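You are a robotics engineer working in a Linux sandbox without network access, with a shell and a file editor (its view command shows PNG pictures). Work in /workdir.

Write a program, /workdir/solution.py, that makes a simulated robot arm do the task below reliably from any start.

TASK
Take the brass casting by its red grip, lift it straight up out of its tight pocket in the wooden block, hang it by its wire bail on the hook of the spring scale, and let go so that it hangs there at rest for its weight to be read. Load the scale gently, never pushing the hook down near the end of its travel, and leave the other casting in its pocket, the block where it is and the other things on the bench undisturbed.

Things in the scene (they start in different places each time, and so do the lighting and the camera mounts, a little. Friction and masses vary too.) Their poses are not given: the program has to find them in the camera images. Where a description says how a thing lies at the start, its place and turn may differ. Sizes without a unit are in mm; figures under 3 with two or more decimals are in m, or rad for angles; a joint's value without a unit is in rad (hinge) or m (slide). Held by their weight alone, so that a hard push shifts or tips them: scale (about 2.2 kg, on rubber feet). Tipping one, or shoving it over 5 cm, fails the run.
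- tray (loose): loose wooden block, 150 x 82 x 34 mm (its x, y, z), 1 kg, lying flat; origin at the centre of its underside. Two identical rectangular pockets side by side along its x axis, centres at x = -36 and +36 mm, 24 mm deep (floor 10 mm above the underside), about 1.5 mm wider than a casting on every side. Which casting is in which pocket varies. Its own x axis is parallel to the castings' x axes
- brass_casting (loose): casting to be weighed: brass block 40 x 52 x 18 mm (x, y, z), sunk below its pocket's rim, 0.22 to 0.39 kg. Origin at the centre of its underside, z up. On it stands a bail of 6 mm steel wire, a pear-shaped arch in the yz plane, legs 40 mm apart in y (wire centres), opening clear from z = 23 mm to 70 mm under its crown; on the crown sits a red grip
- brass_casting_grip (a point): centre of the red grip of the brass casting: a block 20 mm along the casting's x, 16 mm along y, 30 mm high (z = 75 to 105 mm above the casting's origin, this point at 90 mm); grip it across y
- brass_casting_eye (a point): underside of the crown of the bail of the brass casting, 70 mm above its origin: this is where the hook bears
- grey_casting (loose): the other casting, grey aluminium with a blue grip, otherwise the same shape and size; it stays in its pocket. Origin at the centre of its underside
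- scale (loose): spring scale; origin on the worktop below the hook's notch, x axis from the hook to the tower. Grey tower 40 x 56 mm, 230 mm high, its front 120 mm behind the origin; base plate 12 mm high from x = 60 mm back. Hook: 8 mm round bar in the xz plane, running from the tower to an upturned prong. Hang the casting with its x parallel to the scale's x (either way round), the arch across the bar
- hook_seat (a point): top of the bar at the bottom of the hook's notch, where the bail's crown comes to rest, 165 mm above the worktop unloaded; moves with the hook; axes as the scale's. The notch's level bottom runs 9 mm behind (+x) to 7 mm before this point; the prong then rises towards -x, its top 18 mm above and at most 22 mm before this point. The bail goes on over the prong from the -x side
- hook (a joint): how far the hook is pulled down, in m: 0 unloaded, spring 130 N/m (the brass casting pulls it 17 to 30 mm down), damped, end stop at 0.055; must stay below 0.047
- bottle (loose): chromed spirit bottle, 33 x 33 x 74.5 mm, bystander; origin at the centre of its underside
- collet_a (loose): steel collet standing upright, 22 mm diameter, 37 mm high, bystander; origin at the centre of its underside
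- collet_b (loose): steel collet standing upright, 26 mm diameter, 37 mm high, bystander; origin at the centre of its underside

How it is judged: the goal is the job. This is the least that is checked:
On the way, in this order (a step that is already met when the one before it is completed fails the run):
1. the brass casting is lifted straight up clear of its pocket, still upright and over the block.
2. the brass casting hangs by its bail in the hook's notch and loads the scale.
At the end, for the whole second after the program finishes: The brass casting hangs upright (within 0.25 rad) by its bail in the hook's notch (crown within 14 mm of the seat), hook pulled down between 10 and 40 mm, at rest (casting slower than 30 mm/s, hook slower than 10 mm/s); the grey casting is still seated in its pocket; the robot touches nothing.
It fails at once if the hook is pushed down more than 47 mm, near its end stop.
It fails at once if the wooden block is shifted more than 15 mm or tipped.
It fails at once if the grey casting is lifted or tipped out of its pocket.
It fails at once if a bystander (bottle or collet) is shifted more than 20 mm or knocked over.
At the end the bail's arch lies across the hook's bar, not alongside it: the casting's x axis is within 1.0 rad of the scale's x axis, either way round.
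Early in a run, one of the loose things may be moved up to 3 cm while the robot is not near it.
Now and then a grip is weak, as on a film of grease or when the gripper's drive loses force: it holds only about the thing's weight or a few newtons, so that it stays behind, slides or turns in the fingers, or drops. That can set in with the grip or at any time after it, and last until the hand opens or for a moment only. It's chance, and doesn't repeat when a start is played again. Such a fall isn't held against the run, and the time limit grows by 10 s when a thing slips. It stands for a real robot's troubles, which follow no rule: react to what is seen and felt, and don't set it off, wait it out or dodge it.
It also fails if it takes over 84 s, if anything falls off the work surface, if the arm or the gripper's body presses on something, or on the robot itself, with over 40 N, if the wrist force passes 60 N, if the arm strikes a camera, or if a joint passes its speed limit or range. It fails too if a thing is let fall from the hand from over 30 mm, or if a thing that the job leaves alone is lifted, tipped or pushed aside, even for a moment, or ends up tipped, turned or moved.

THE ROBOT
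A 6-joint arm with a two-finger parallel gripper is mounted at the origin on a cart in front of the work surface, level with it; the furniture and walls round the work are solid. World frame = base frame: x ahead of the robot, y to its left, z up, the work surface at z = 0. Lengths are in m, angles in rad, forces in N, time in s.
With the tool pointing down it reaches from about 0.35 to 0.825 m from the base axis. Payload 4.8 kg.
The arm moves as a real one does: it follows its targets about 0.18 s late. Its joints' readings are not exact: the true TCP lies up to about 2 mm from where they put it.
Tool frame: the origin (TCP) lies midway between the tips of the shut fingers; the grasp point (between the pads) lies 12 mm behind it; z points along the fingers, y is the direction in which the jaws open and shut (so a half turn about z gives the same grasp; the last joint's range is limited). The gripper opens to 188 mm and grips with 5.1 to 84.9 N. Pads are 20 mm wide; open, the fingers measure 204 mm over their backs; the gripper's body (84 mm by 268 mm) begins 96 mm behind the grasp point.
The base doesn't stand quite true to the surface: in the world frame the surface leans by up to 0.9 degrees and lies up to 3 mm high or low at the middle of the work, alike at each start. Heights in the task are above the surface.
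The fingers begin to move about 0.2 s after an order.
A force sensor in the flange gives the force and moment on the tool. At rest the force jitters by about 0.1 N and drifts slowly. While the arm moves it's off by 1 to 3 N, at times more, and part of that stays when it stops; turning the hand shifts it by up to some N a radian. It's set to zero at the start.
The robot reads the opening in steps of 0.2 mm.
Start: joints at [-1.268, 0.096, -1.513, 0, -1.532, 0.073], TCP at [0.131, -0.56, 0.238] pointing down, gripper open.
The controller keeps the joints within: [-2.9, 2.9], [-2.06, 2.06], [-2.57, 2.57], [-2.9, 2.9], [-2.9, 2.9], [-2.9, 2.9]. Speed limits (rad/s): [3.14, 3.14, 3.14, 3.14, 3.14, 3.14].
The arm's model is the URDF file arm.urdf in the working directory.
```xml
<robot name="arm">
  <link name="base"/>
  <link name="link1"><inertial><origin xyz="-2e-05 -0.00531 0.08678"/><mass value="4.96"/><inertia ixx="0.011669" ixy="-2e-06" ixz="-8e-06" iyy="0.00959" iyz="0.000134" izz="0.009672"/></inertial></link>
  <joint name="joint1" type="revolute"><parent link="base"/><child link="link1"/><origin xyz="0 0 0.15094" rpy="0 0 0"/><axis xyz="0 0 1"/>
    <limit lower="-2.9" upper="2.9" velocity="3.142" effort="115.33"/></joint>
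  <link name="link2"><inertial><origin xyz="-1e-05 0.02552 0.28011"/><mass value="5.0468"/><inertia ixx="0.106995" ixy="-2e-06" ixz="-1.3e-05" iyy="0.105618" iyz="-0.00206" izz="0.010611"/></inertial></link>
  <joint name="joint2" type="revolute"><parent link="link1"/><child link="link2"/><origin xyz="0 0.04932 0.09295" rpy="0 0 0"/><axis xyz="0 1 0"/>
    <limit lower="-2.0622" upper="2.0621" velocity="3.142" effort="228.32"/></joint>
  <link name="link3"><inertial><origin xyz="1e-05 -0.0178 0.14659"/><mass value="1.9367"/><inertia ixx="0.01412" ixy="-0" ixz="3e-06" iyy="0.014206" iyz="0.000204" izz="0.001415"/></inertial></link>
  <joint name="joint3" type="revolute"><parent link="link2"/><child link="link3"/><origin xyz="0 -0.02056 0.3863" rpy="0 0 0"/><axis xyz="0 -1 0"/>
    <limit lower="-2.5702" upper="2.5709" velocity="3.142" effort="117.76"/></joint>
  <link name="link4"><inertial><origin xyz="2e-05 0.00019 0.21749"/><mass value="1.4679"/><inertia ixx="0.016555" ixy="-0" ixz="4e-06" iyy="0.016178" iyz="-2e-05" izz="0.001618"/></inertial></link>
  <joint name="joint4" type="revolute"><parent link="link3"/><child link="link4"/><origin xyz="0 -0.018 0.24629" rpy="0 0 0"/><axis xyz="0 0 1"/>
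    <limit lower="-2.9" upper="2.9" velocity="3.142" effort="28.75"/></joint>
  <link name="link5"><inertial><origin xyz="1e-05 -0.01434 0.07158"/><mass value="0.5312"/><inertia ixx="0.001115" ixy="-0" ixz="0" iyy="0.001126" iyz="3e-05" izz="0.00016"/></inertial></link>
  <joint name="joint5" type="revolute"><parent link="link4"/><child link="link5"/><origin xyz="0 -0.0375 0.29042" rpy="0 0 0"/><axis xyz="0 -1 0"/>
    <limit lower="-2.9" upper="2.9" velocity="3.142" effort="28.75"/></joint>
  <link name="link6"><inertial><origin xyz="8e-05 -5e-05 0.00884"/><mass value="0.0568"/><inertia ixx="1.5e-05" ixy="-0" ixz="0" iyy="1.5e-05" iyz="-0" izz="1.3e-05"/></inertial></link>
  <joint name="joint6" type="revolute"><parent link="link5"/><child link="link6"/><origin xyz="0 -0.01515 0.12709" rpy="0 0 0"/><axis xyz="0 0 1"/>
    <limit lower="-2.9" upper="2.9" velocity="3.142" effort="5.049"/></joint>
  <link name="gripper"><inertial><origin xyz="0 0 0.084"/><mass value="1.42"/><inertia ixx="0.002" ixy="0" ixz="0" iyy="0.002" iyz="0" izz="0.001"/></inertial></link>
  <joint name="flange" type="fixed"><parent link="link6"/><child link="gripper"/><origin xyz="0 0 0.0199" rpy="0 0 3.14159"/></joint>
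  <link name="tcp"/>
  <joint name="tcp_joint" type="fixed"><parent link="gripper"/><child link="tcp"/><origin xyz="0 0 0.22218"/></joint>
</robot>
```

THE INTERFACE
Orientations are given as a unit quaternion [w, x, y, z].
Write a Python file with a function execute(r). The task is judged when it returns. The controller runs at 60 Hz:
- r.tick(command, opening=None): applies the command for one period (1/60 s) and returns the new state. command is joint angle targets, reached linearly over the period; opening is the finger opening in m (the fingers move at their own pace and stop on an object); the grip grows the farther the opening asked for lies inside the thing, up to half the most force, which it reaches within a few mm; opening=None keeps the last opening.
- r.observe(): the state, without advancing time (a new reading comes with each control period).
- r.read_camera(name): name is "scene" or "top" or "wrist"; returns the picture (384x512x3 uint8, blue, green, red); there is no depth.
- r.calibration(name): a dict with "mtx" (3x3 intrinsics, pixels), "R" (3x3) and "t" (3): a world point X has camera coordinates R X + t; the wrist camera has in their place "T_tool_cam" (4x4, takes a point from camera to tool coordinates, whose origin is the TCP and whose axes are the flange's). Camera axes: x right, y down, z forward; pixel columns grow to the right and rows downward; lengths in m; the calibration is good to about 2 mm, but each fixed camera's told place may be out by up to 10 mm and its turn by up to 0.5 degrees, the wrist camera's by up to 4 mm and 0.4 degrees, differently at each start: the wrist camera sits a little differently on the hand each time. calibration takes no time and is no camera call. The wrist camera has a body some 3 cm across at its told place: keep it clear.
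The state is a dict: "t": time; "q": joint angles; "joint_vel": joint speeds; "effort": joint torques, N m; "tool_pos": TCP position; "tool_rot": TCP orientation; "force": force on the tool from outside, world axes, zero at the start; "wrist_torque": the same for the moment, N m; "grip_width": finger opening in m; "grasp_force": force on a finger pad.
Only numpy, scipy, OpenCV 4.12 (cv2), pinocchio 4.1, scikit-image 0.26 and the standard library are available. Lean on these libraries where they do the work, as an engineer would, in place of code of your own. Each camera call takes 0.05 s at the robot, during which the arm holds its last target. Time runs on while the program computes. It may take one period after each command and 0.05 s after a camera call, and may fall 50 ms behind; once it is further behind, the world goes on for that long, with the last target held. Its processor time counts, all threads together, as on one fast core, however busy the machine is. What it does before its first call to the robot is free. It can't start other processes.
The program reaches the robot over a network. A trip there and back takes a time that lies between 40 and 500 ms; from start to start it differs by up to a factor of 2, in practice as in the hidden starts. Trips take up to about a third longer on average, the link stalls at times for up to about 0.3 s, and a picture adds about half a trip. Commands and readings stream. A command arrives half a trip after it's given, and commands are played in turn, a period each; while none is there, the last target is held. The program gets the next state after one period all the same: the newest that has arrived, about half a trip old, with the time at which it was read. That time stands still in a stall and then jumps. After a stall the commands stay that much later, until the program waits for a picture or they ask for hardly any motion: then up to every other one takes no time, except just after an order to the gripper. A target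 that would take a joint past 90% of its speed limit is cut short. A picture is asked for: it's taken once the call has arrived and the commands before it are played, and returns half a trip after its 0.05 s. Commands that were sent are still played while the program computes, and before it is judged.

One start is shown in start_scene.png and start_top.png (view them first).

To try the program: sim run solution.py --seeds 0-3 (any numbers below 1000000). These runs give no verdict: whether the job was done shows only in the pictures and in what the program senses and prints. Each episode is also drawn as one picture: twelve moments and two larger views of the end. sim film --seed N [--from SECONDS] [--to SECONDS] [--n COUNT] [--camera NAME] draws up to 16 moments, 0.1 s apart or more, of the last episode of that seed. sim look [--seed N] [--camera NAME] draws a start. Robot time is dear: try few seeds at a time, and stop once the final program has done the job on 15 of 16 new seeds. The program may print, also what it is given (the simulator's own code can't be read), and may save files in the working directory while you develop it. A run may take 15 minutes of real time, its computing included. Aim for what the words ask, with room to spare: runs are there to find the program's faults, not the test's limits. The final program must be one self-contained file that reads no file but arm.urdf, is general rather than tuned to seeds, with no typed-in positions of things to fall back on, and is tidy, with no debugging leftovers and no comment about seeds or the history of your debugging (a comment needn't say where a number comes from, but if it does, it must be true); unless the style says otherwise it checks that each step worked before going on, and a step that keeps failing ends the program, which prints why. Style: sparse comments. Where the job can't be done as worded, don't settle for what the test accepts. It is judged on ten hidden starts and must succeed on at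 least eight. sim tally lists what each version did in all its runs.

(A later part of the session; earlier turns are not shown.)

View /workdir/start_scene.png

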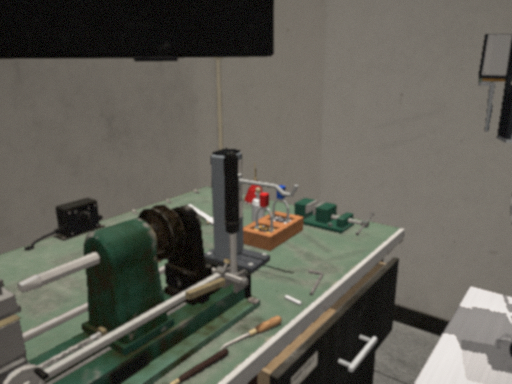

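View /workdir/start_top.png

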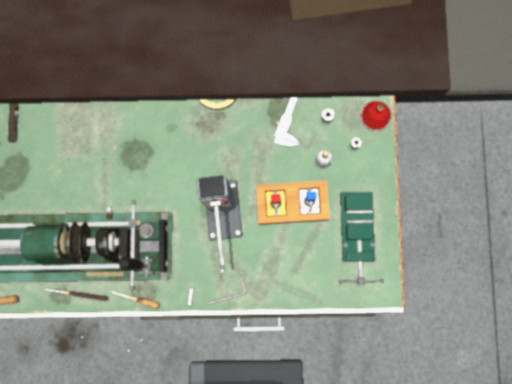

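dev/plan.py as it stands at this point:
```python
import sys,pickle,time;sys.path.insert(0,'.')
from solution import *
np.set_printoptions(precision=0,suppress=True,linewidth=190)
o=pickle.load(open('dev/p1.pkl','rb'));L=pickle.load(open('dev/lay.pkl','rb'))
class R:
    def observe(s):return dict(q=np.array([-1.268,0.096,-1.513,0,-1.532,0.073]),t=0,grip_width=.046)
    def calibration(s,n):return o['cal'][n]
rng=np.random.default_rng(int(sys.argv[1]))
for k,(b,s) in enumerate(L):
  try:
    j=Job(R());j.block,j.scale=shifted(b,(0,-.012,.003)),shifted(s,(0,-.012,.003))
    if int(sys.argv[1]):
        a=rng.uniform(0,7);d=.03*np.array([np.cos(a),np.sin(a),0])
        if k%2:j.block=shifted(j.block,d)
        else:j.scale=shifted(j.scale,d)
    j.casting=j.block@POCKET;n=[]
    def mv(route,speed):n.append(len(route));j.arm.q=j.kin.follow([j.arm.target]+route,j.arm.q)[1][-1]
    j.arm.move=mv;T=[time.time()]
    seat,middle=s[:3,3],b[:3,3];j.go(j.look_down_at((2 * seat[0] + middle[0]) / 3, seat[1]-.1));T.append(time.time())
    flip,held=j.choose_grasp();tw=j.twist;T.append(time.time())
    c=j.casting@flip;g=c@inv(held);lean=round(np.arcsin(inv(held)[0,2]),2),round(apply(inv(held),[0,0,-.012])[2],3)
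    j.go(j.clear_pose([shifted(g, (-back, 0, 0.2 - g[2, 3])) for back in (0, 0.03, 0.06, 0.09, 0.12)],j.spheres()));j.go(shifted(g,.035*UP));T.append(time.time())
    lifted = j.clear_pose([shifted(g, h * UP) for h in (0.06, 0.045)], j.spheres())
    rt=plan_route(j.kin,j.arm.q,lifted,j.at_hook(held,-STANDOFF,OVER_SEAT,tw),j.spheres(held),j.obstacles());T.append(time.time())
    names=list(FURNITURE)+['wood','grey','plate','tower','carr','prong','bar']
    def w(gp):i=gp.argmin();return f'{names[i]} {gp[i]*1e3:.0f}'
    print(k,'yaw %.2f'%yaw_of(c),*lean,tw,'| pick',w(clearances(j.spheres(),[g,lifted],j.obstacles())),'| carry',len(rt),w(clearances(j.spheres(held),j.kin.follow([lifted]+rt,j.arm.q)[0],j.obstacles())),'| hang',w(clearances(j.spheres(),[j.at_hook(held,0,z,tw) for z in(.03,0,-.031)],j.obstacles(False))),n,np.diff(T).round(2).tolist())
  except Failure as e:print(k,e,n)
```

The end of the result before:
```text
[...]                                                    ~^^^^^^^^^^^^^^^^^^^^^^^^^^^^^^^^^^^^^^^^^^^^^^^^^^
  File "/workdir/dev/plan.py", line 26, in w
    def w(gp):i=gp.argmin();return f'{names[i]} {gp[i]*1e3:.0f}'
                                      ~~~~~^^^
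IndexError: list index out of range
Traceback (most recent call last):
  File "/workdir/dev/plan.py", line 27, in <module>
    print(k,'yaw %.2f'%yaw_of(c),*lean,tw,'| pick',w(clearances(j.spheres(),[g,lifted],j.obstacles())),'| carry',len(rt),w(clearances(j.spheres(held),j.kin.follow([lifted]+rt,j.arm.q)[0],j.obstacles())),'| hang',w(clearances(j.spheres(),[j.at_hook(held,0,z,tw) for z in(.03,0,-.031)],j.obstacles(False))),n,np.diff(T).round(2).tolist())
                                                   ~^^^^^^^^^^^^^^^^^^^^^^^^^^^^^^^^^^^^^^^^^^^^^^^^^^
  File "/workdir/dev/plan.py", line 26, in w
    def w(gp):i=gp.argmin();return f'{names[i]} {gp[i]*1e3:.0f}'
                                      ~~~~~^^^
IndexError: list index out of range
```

```bash
cd /workdir; sed -i "s/'grey','plate'/'grey','bench','plate'/" dev/plan.py
for k in 2 3 4 5 6 7; do (OMP_NUM_THREADS=1 python3 dev/plan.py $k | grep -E "cannot|no clear|[a-z] -?[0-7] [|\[]") ; done; python3 -m pyflakes solution.py 2>/dev/null; awk 'length>125' solution.py | wc -l; sim run solution.py --seeds 100-107
```

```text
4 yaw -0.18 0.45 0.098 0.22 | pick bar 4 | carry 3 prong 18 | hang lathe lever 26 [1, 1, 1] [0.03, 0.21, 0.03, 0.2]
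21 yaw 2.22 0.15 0.098 0 | pick tower 6 | carry 2 tower 15 | hang lathe lever 43 [1, 1, 1] [0.03, 0.27, 0.05, 0.03]
4 yaw -0.18 0.45 0.098 0.22 | pick bar 4 | carry 3 prong 18 | hang lathe lever 24 [1, 1, 1] [0.03, 0.19, 0.03, 0.18]
22 yaw -1.54 0.0 0.092 0 | pick tower 32 | carry 2 grey 4 | hang grey 29 [1, 1, 1] [0.03, 0.05, 0.03, 0.03]
13 yaw 2.06 0.3 0.092 -0.22 | pick prong 7 | carry 1 prong 11 | hang lathe lever 23 [1, 1, 1] [0.03, 0.27, 0.05, 0.02]
13 yaw 2.06 0.3 0.092 -0.22 | pick prong 6 | carry 1 prong 10 | hang lathe lever 23 [1, 1, 1] [0.03, 0.27, 0.04, 0.02]
21 yaw -0.92 -0.15 0.098 0 | pick bar 5 | carry 2 prong 17 | hang shelf 37 [1, 1, 1] [0.03, 0.27, 0.03, 0.03]
1 yaw -0.28 0.3 0.098 0.44 | pick tower 5 | carry 2 prong 22 | hang lathe lever 22 [1, 1, 1] [0.03, 0.2, 0.03, 0.03]
21 yaw 2.22 0.3 0.098 0 | pick carr 3 | carry 2 tower 13 | hang lathe lever 43 [1, 1, 1] [0.03, 0.27, 0.03, 0.03]
0
seed 100: ran (35.91 s, 1.22 s of it while the program computed)
  peaks (forces smoothed over 0.04 s; joint_speed as a share of its limit): {'wrist_N': 4.97, 'joint_speed': 0.49}
  printed:
     20.8 s  correcting: casting shifted 0 mm in the fingers, hook 21 mm
     29.6 s  the hook carries 2.2 N of about 2.1 N
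     34.3 s  done: at rest 4 mm from the seat, 16 mm down, tilt 0.02 rad
seed 101: ran (47.13 s, 1.67 s of it while the program computed)
  peaks (forces smoothed over 0.04 s; joint_speed as a share of its limit): {'wrist_N': 5.65, 'joint_speed': 0.32}
  printed:
     15.0 s  trying again: the casting slipped out of the fingers
     40.8 s  the hook carries 3.6 N of about 3.6 N
     45.6 s  done: at rest 3 mm from the seat, 29 mm down, tilt 0.00 rad
seed 102: ran (35.36 s, 1.18 s of it while the program computed)
  peaks (forces smoothed over 0.04 s; joint_speed as a share of its limit): {'wrist_N': 4.7, 'joint_speed': 0.48}
  printed:
     28.8 s  the hook carries 3.1 N of about 3.1 N
     33.7 s  done: at rest 6 mm from the seat, 19 mm down, tilt 0.03 rad
seed 103: ran (39.11 s, 1.32 s of it while the program computed)
  peaks (forces smoothed over 0.04 s; joint_speed as a share of its limit): {'wrist_N': 3.82, 'joint_speed': 0.52}
  printed:
     31.4 s  the hook carries 1.8 N of about 1.8 N
     37.4 s  done: at rest 5 mm from the seat, 16 mm down, tilt 0.01 rad
seed 104: ran (36.11 s, 1.3 s of it while the program computed)
  peaks (forces smoothed over 0.04 s; joint_speed as a share of its limit): {'wrist_N': 5.35, 'joint_speed': 0.51}
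  printed:
     29.7 s  the hook carries 3.5 N of about 3.5 N
     34.5 s  done: at rest 4 mm from the seat, 25 mm down, tilt 0.00 rad
seed 105: ran (36.82 s, 0.96 s of it while the program computed)
  peaks (forces smoothed over 0.04 s; joint_speed as a share of its limit): {'wrist_N': 4.58, 'joint_speed': 0.49}
  printed:
     29.6 s  the hook carries 3.3 N of about 3.2 N
     35.1 s  done: at rest 5 mm from the seat, 21 mm down, tilt 0.01 rad
seed 106: ran (36.52 s, 1.1 s of it while the program computed)
  peaks (forces smoothed over 0.04 s; joint_speed as a share of its limit): {'wrist_N': 4.12, 'joint_speed': 0.38}
  printed:
     29.3 s  the hook carries 2.5 N of about 2.4 N
     34.8 s  done: at rest 5 mm from the seat, 17 mm down, tilt 0.02 rad
seed 107: ran (35.77 s, 1.27 s of it while the program computed)
  peaks (forces smoothed over 0.04 s; joint_speed as a share of its limit): {'wrist_N': 4.01, 'joint_speed': 0.26}
  printed:
      8.3 s  something has been moved
     29.1 s  the hook carries 3.2 N of about 3.2 N
     34.0 s  done: at rest 4 mm from the seat, 22 mm down, tilt 0.02 rad
seed 100 drawn, picture: /workdir/pics/film_33_100.png
seed 101 drawn, picture: /workdir/pics/film_33_101.png
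seed 102 drawn, picture: /workdir/pics/film_33_102.png
seed 103 drawn, picture: /workdir/pics/film_33_103.png
seed 104 drawn, picture: /workdir/pics/film_33_104.png
seed 105 drawn, picture: /workdir/pics/film_33_105.png
seed 106 drawn, picture: /workdir/pics/film_33_106.png
seed 107 drawn, picture: /workdir/pics/film_33_107.png
8 run
```

```bash
cd /workdir; sim run solution.py --seeds 108-115 | grep -v drawn; python3 - <<'E'
import cv2,glob,numpy as np
ims=[]
for s in range(100,116):
    im=cv2.imread(sorted(glob.glob(f'pics/film_*_{s}.png'))[-1])
    a=np.hstack([cv2.resize(im[675:1050,60:560],(300,225)),cv2.resize(im[450+70:450+190,900+90:900+250],(300,225),interpolation=cv2.INTER_CUBIC)]);cv2.putText(a,str(s),(5,20),0,.7,(0,255,255),2);ims.append(a)
ims+=[0*a]*2
cv2.imwrite('m.png',np.vstack([np.hstack(ims[k:k+3]) for k in range(0,18,3)]))
E
```

View /workdir/m.png

```text
seed 108: ran (38.74 s, 1.42 s of it while the program computed)
  peaks (forces smoothed over 0.04 s; joint_speed as a share of its limit): {'wrist_N': 4.58, 'joint_speed': 0.49}
  printed:
     30.9 s  the hook carries 2.3 N of about 2.4 N
     37.0 s  done: at rest 4 mm from the seat, 19 mm down, tilt 0.02 rad
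seed 109: ran (35.92 s, 1.35 s of it while the program computed)
  peaks (forces smoothed over 0.04 s; joint_speed as a share of its limit): {'wrist_N': 5.24, 'joint_speed': 0.51}
  printed:
     20.5 s  correcting: casting shifted 0 mm in the fingers, hook 16 mm
     30.0 s  the hook carries 3.7 N of about 3.8 N
     34.3 s  done: at rest 5 mm from the seat, 25 mm down, tilt 0.02 rad
seed 110: ran (31.04 s, 1.14 s of it while the program computed)
  peaks (forces smoothed over 0.04 s; joint_speed as a share of its limit): {'wrist_N': 5.31, 'joint_speed': 0.44}
  printed:
     24.8 s  the hook carries 3.4 N of about 3.6 N
     29.5 s  done: at rest 5 mm from the seat, 26 mm down, tilt 0.02 rad
seed 111: ran (35.16 s, 1.07 s of it while the program computed)
  peaks (forces smoothed over 0.04 s; joint_speed as a share of its limit): {'wrist_N': 4.74, 'joint_speed': 0.51}
  printed:
     28.9 s  the hook carries 3.1 N of about 3.0 N
     33.5 s  done: at rest 5 mm from the seat, 20 mm down, tilt 0.01 rad
seed 112: ran (34.92 s, 1.23 s of it while the program computed)
  peaks (forces smoothed over 0.04 s; joint_speed as a share of its limit): {'wrist_N': 5.8, 'joint_speed': 0.24}
  printed:
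      7.9 s  something has been moved
     28.5 s  the hook carries 3.6 N of about 3.3 N
     33.3 s  done: at rest 5 mm from the seat, 23 mm down, tilt 0.01 rad
seed 113: ran (36.63 s, 1.48 s of it while the program computed)
  peaks (forces smoothed over 0.04 s; joint_speed as a share of its limit): {'wrist_N': 5.52, 'joint_speed': 0.49}
  printed:
      8.6 s  something has been moved
     29.9 s  the hook carries 3.6 N of about 4.1 N
     34.9 s  done: at rest 3 mm from the seat, 23 mm down, tilt 0.02 rad
seed 114: ran (38.17 s, 1.27 s of it while the program computed)
  peaks (forces smoothed over 0.04 s; joint_speed as a share of its limit): {'wrist_N': 4.67, 'joint_speed': 0.28}
  printed:
      9.0 s  something has been moved
     30.4 s  the hook carries 3.3 N of about 3.0 N
     36.5 s  done: at rest 5 mm from the seat, 26 mm down, tilt 0.01 rad
seed 115: ran (34.78 s, 1.18 s of it while the program computed)
  peaks (forces smoothed over 0.04 s; joint_speed as a share of its limit): {'wrist_N': 4.94, 'joint_speed': 0.51}
  printed:
     19.6 s  correcting: casting shifted 0 mm in the fingers, hook 27 mm
     29.1 s  the hook carries 3.1 N of about 3.3 N
     33.2 s  done: at rest 5 mm from the seat, 24 mm down, tilt 0.02 rad
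8 run
```

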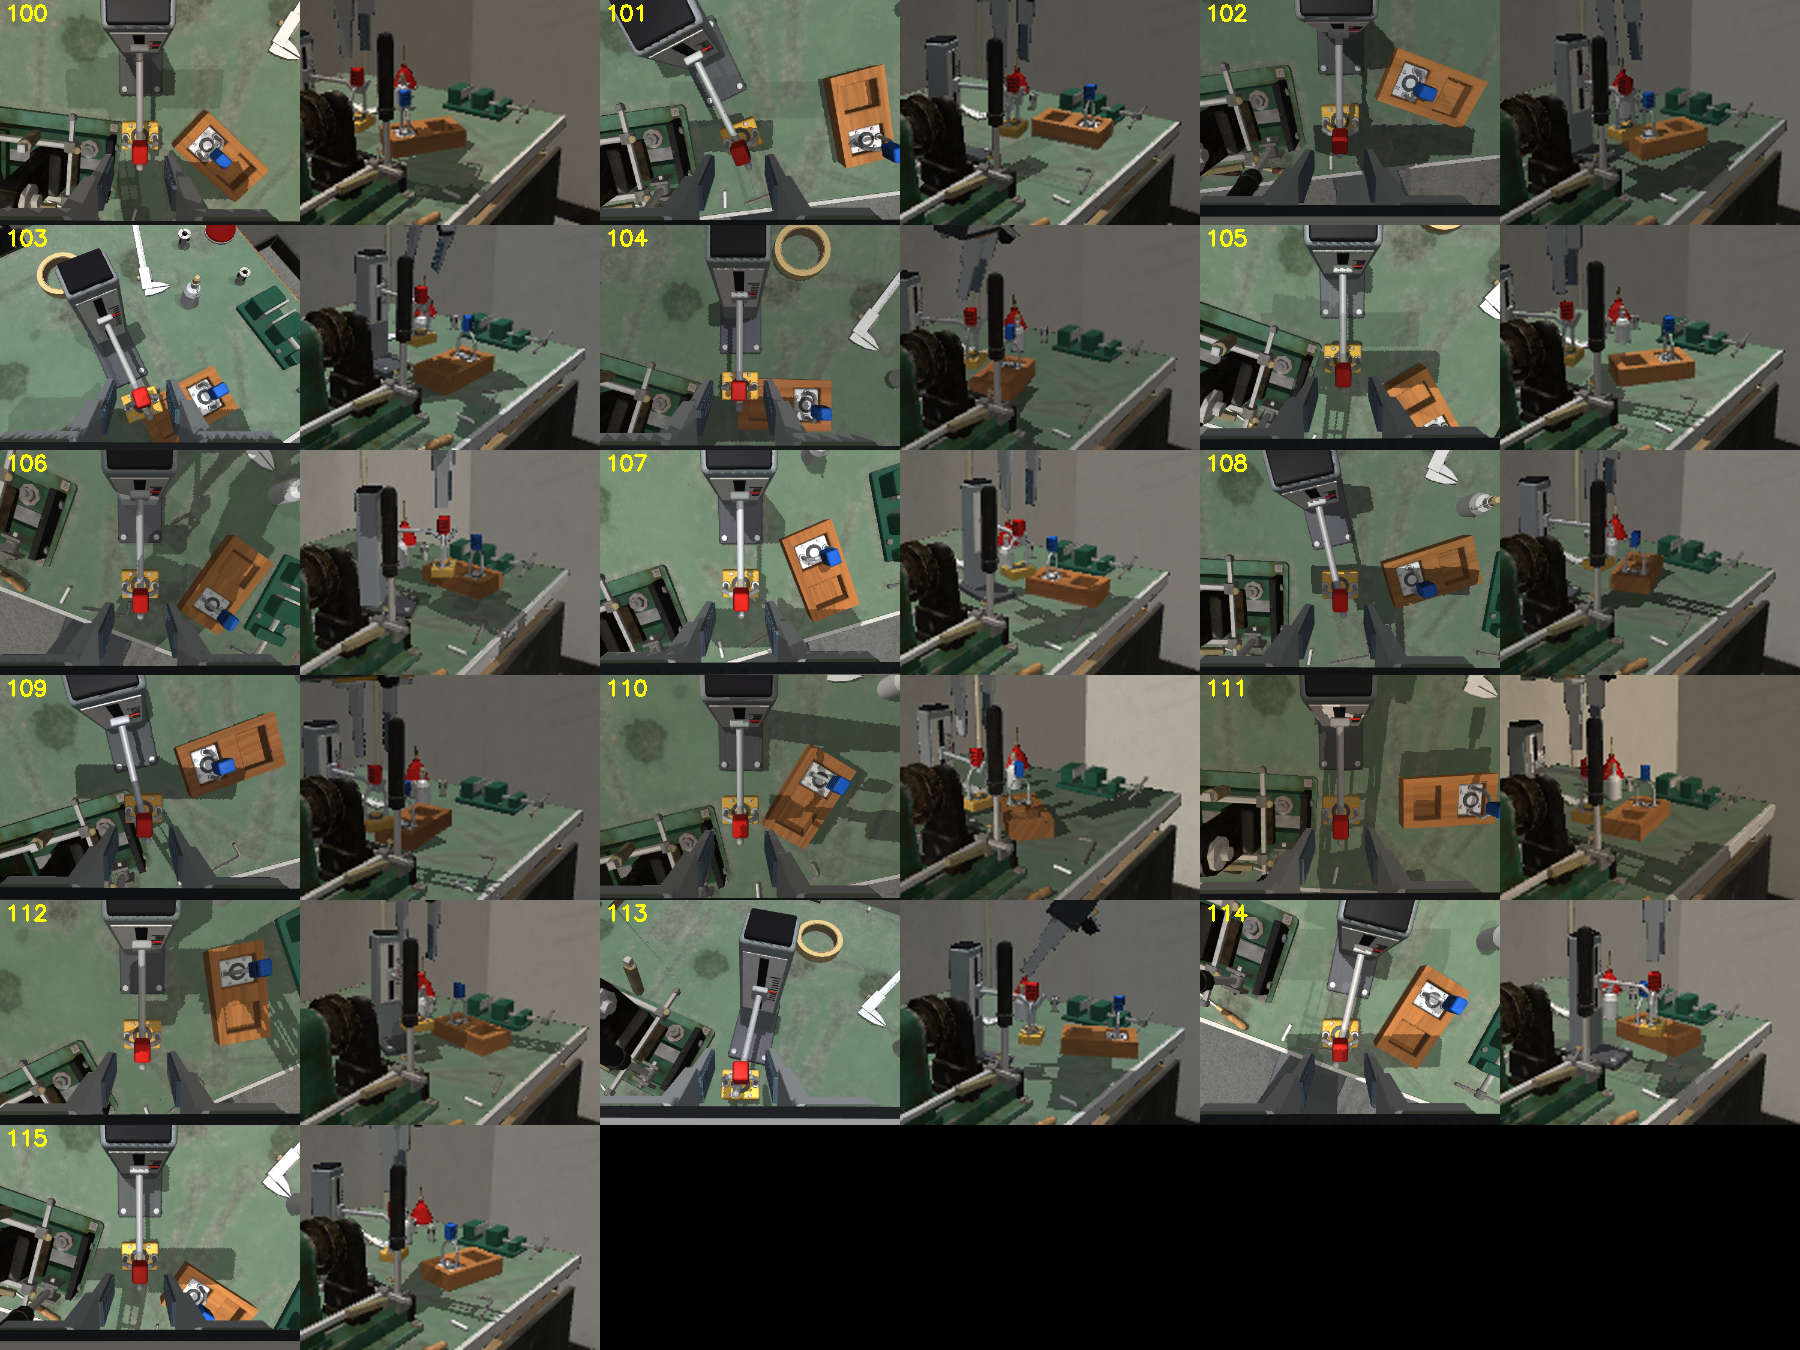

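```bash
cd /workdir; sim tally; grep -n -i "seed\|debug\|pickle\|open(" solution.py; rm -rf m.png m2.png __pycache__; ls
```

```text
versions 1-5: 8 runs
version 6, dev/rec.py: 6 runs, on seeds 5-10; peak wrist force 6 N, highest fall 0 mm, largest shift of a thing to be left alone 1 mm
version 7, dev/inj.py: 1 runs, on seeds 6; peak wrist force 4 N, highest fall 81 mm, largest shift of a thing to be left alone 0 mm
version 8, dev/inj.py: 1 runs, on seeds 11; peak wrist force 4 N, highest fall 24 mm, largest shift of a thing to be left alone 1 mm
version 9, dev/inj.py: 1 runs, on seeds 12; peak wrist force 6 N, highest fall 37 mm, largest shift of a thing to be left alone 0 mm
version 10, dev/inj.py: 1 runs, on seeds 13; peak wrist force 4 N, highest fall 0 mm, largest shift of a thing to be left alone 0 mm
version 11, dev/inj.py: 1 runs, on seeds 14; peak wrist force 3 N, highest fall 16 mm, largest shift of a thing to be left alone 0 mm
version 12, dev/inj.py: 2 runs, on seeds 16-17; peak wrist force 5 N, highest fall 46 mm, largest shift of a thing to be left alone 2 mm
version 13, dev/inj.py: 1 runs, on seeds 7; peak wrist force 5 N, highest fall 2 mm, largest shift of a thing to be left alone 1 mm
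version 14, dev/inj.py: 1 runs, on seeds 19; peak wrist force 6 N, highest fall 7 mm, largest shift of a thing to be left alone 0 mm
version 15, dev/inj.py: 1 runs, on seeds 7; peak wrist force 6 N, highest fall 44 mm, largest shift of a thing to be left alone 0 mm
version 16, dev/inj.py: 1 runs, on seeds 7; peak wrist force 5 N, highest fall 3 mm, largest shift of a thing to be left alone 0 mm
version 17, solution.py as it stands: 16 runs, on seeds 100-115; peak wrist force 6 N, highest fall 0 mm, largest shift of a thing to be left alone 1 mm
arm.urdf
dev
pics
solution.py
start_scene.png
start_top.png
```

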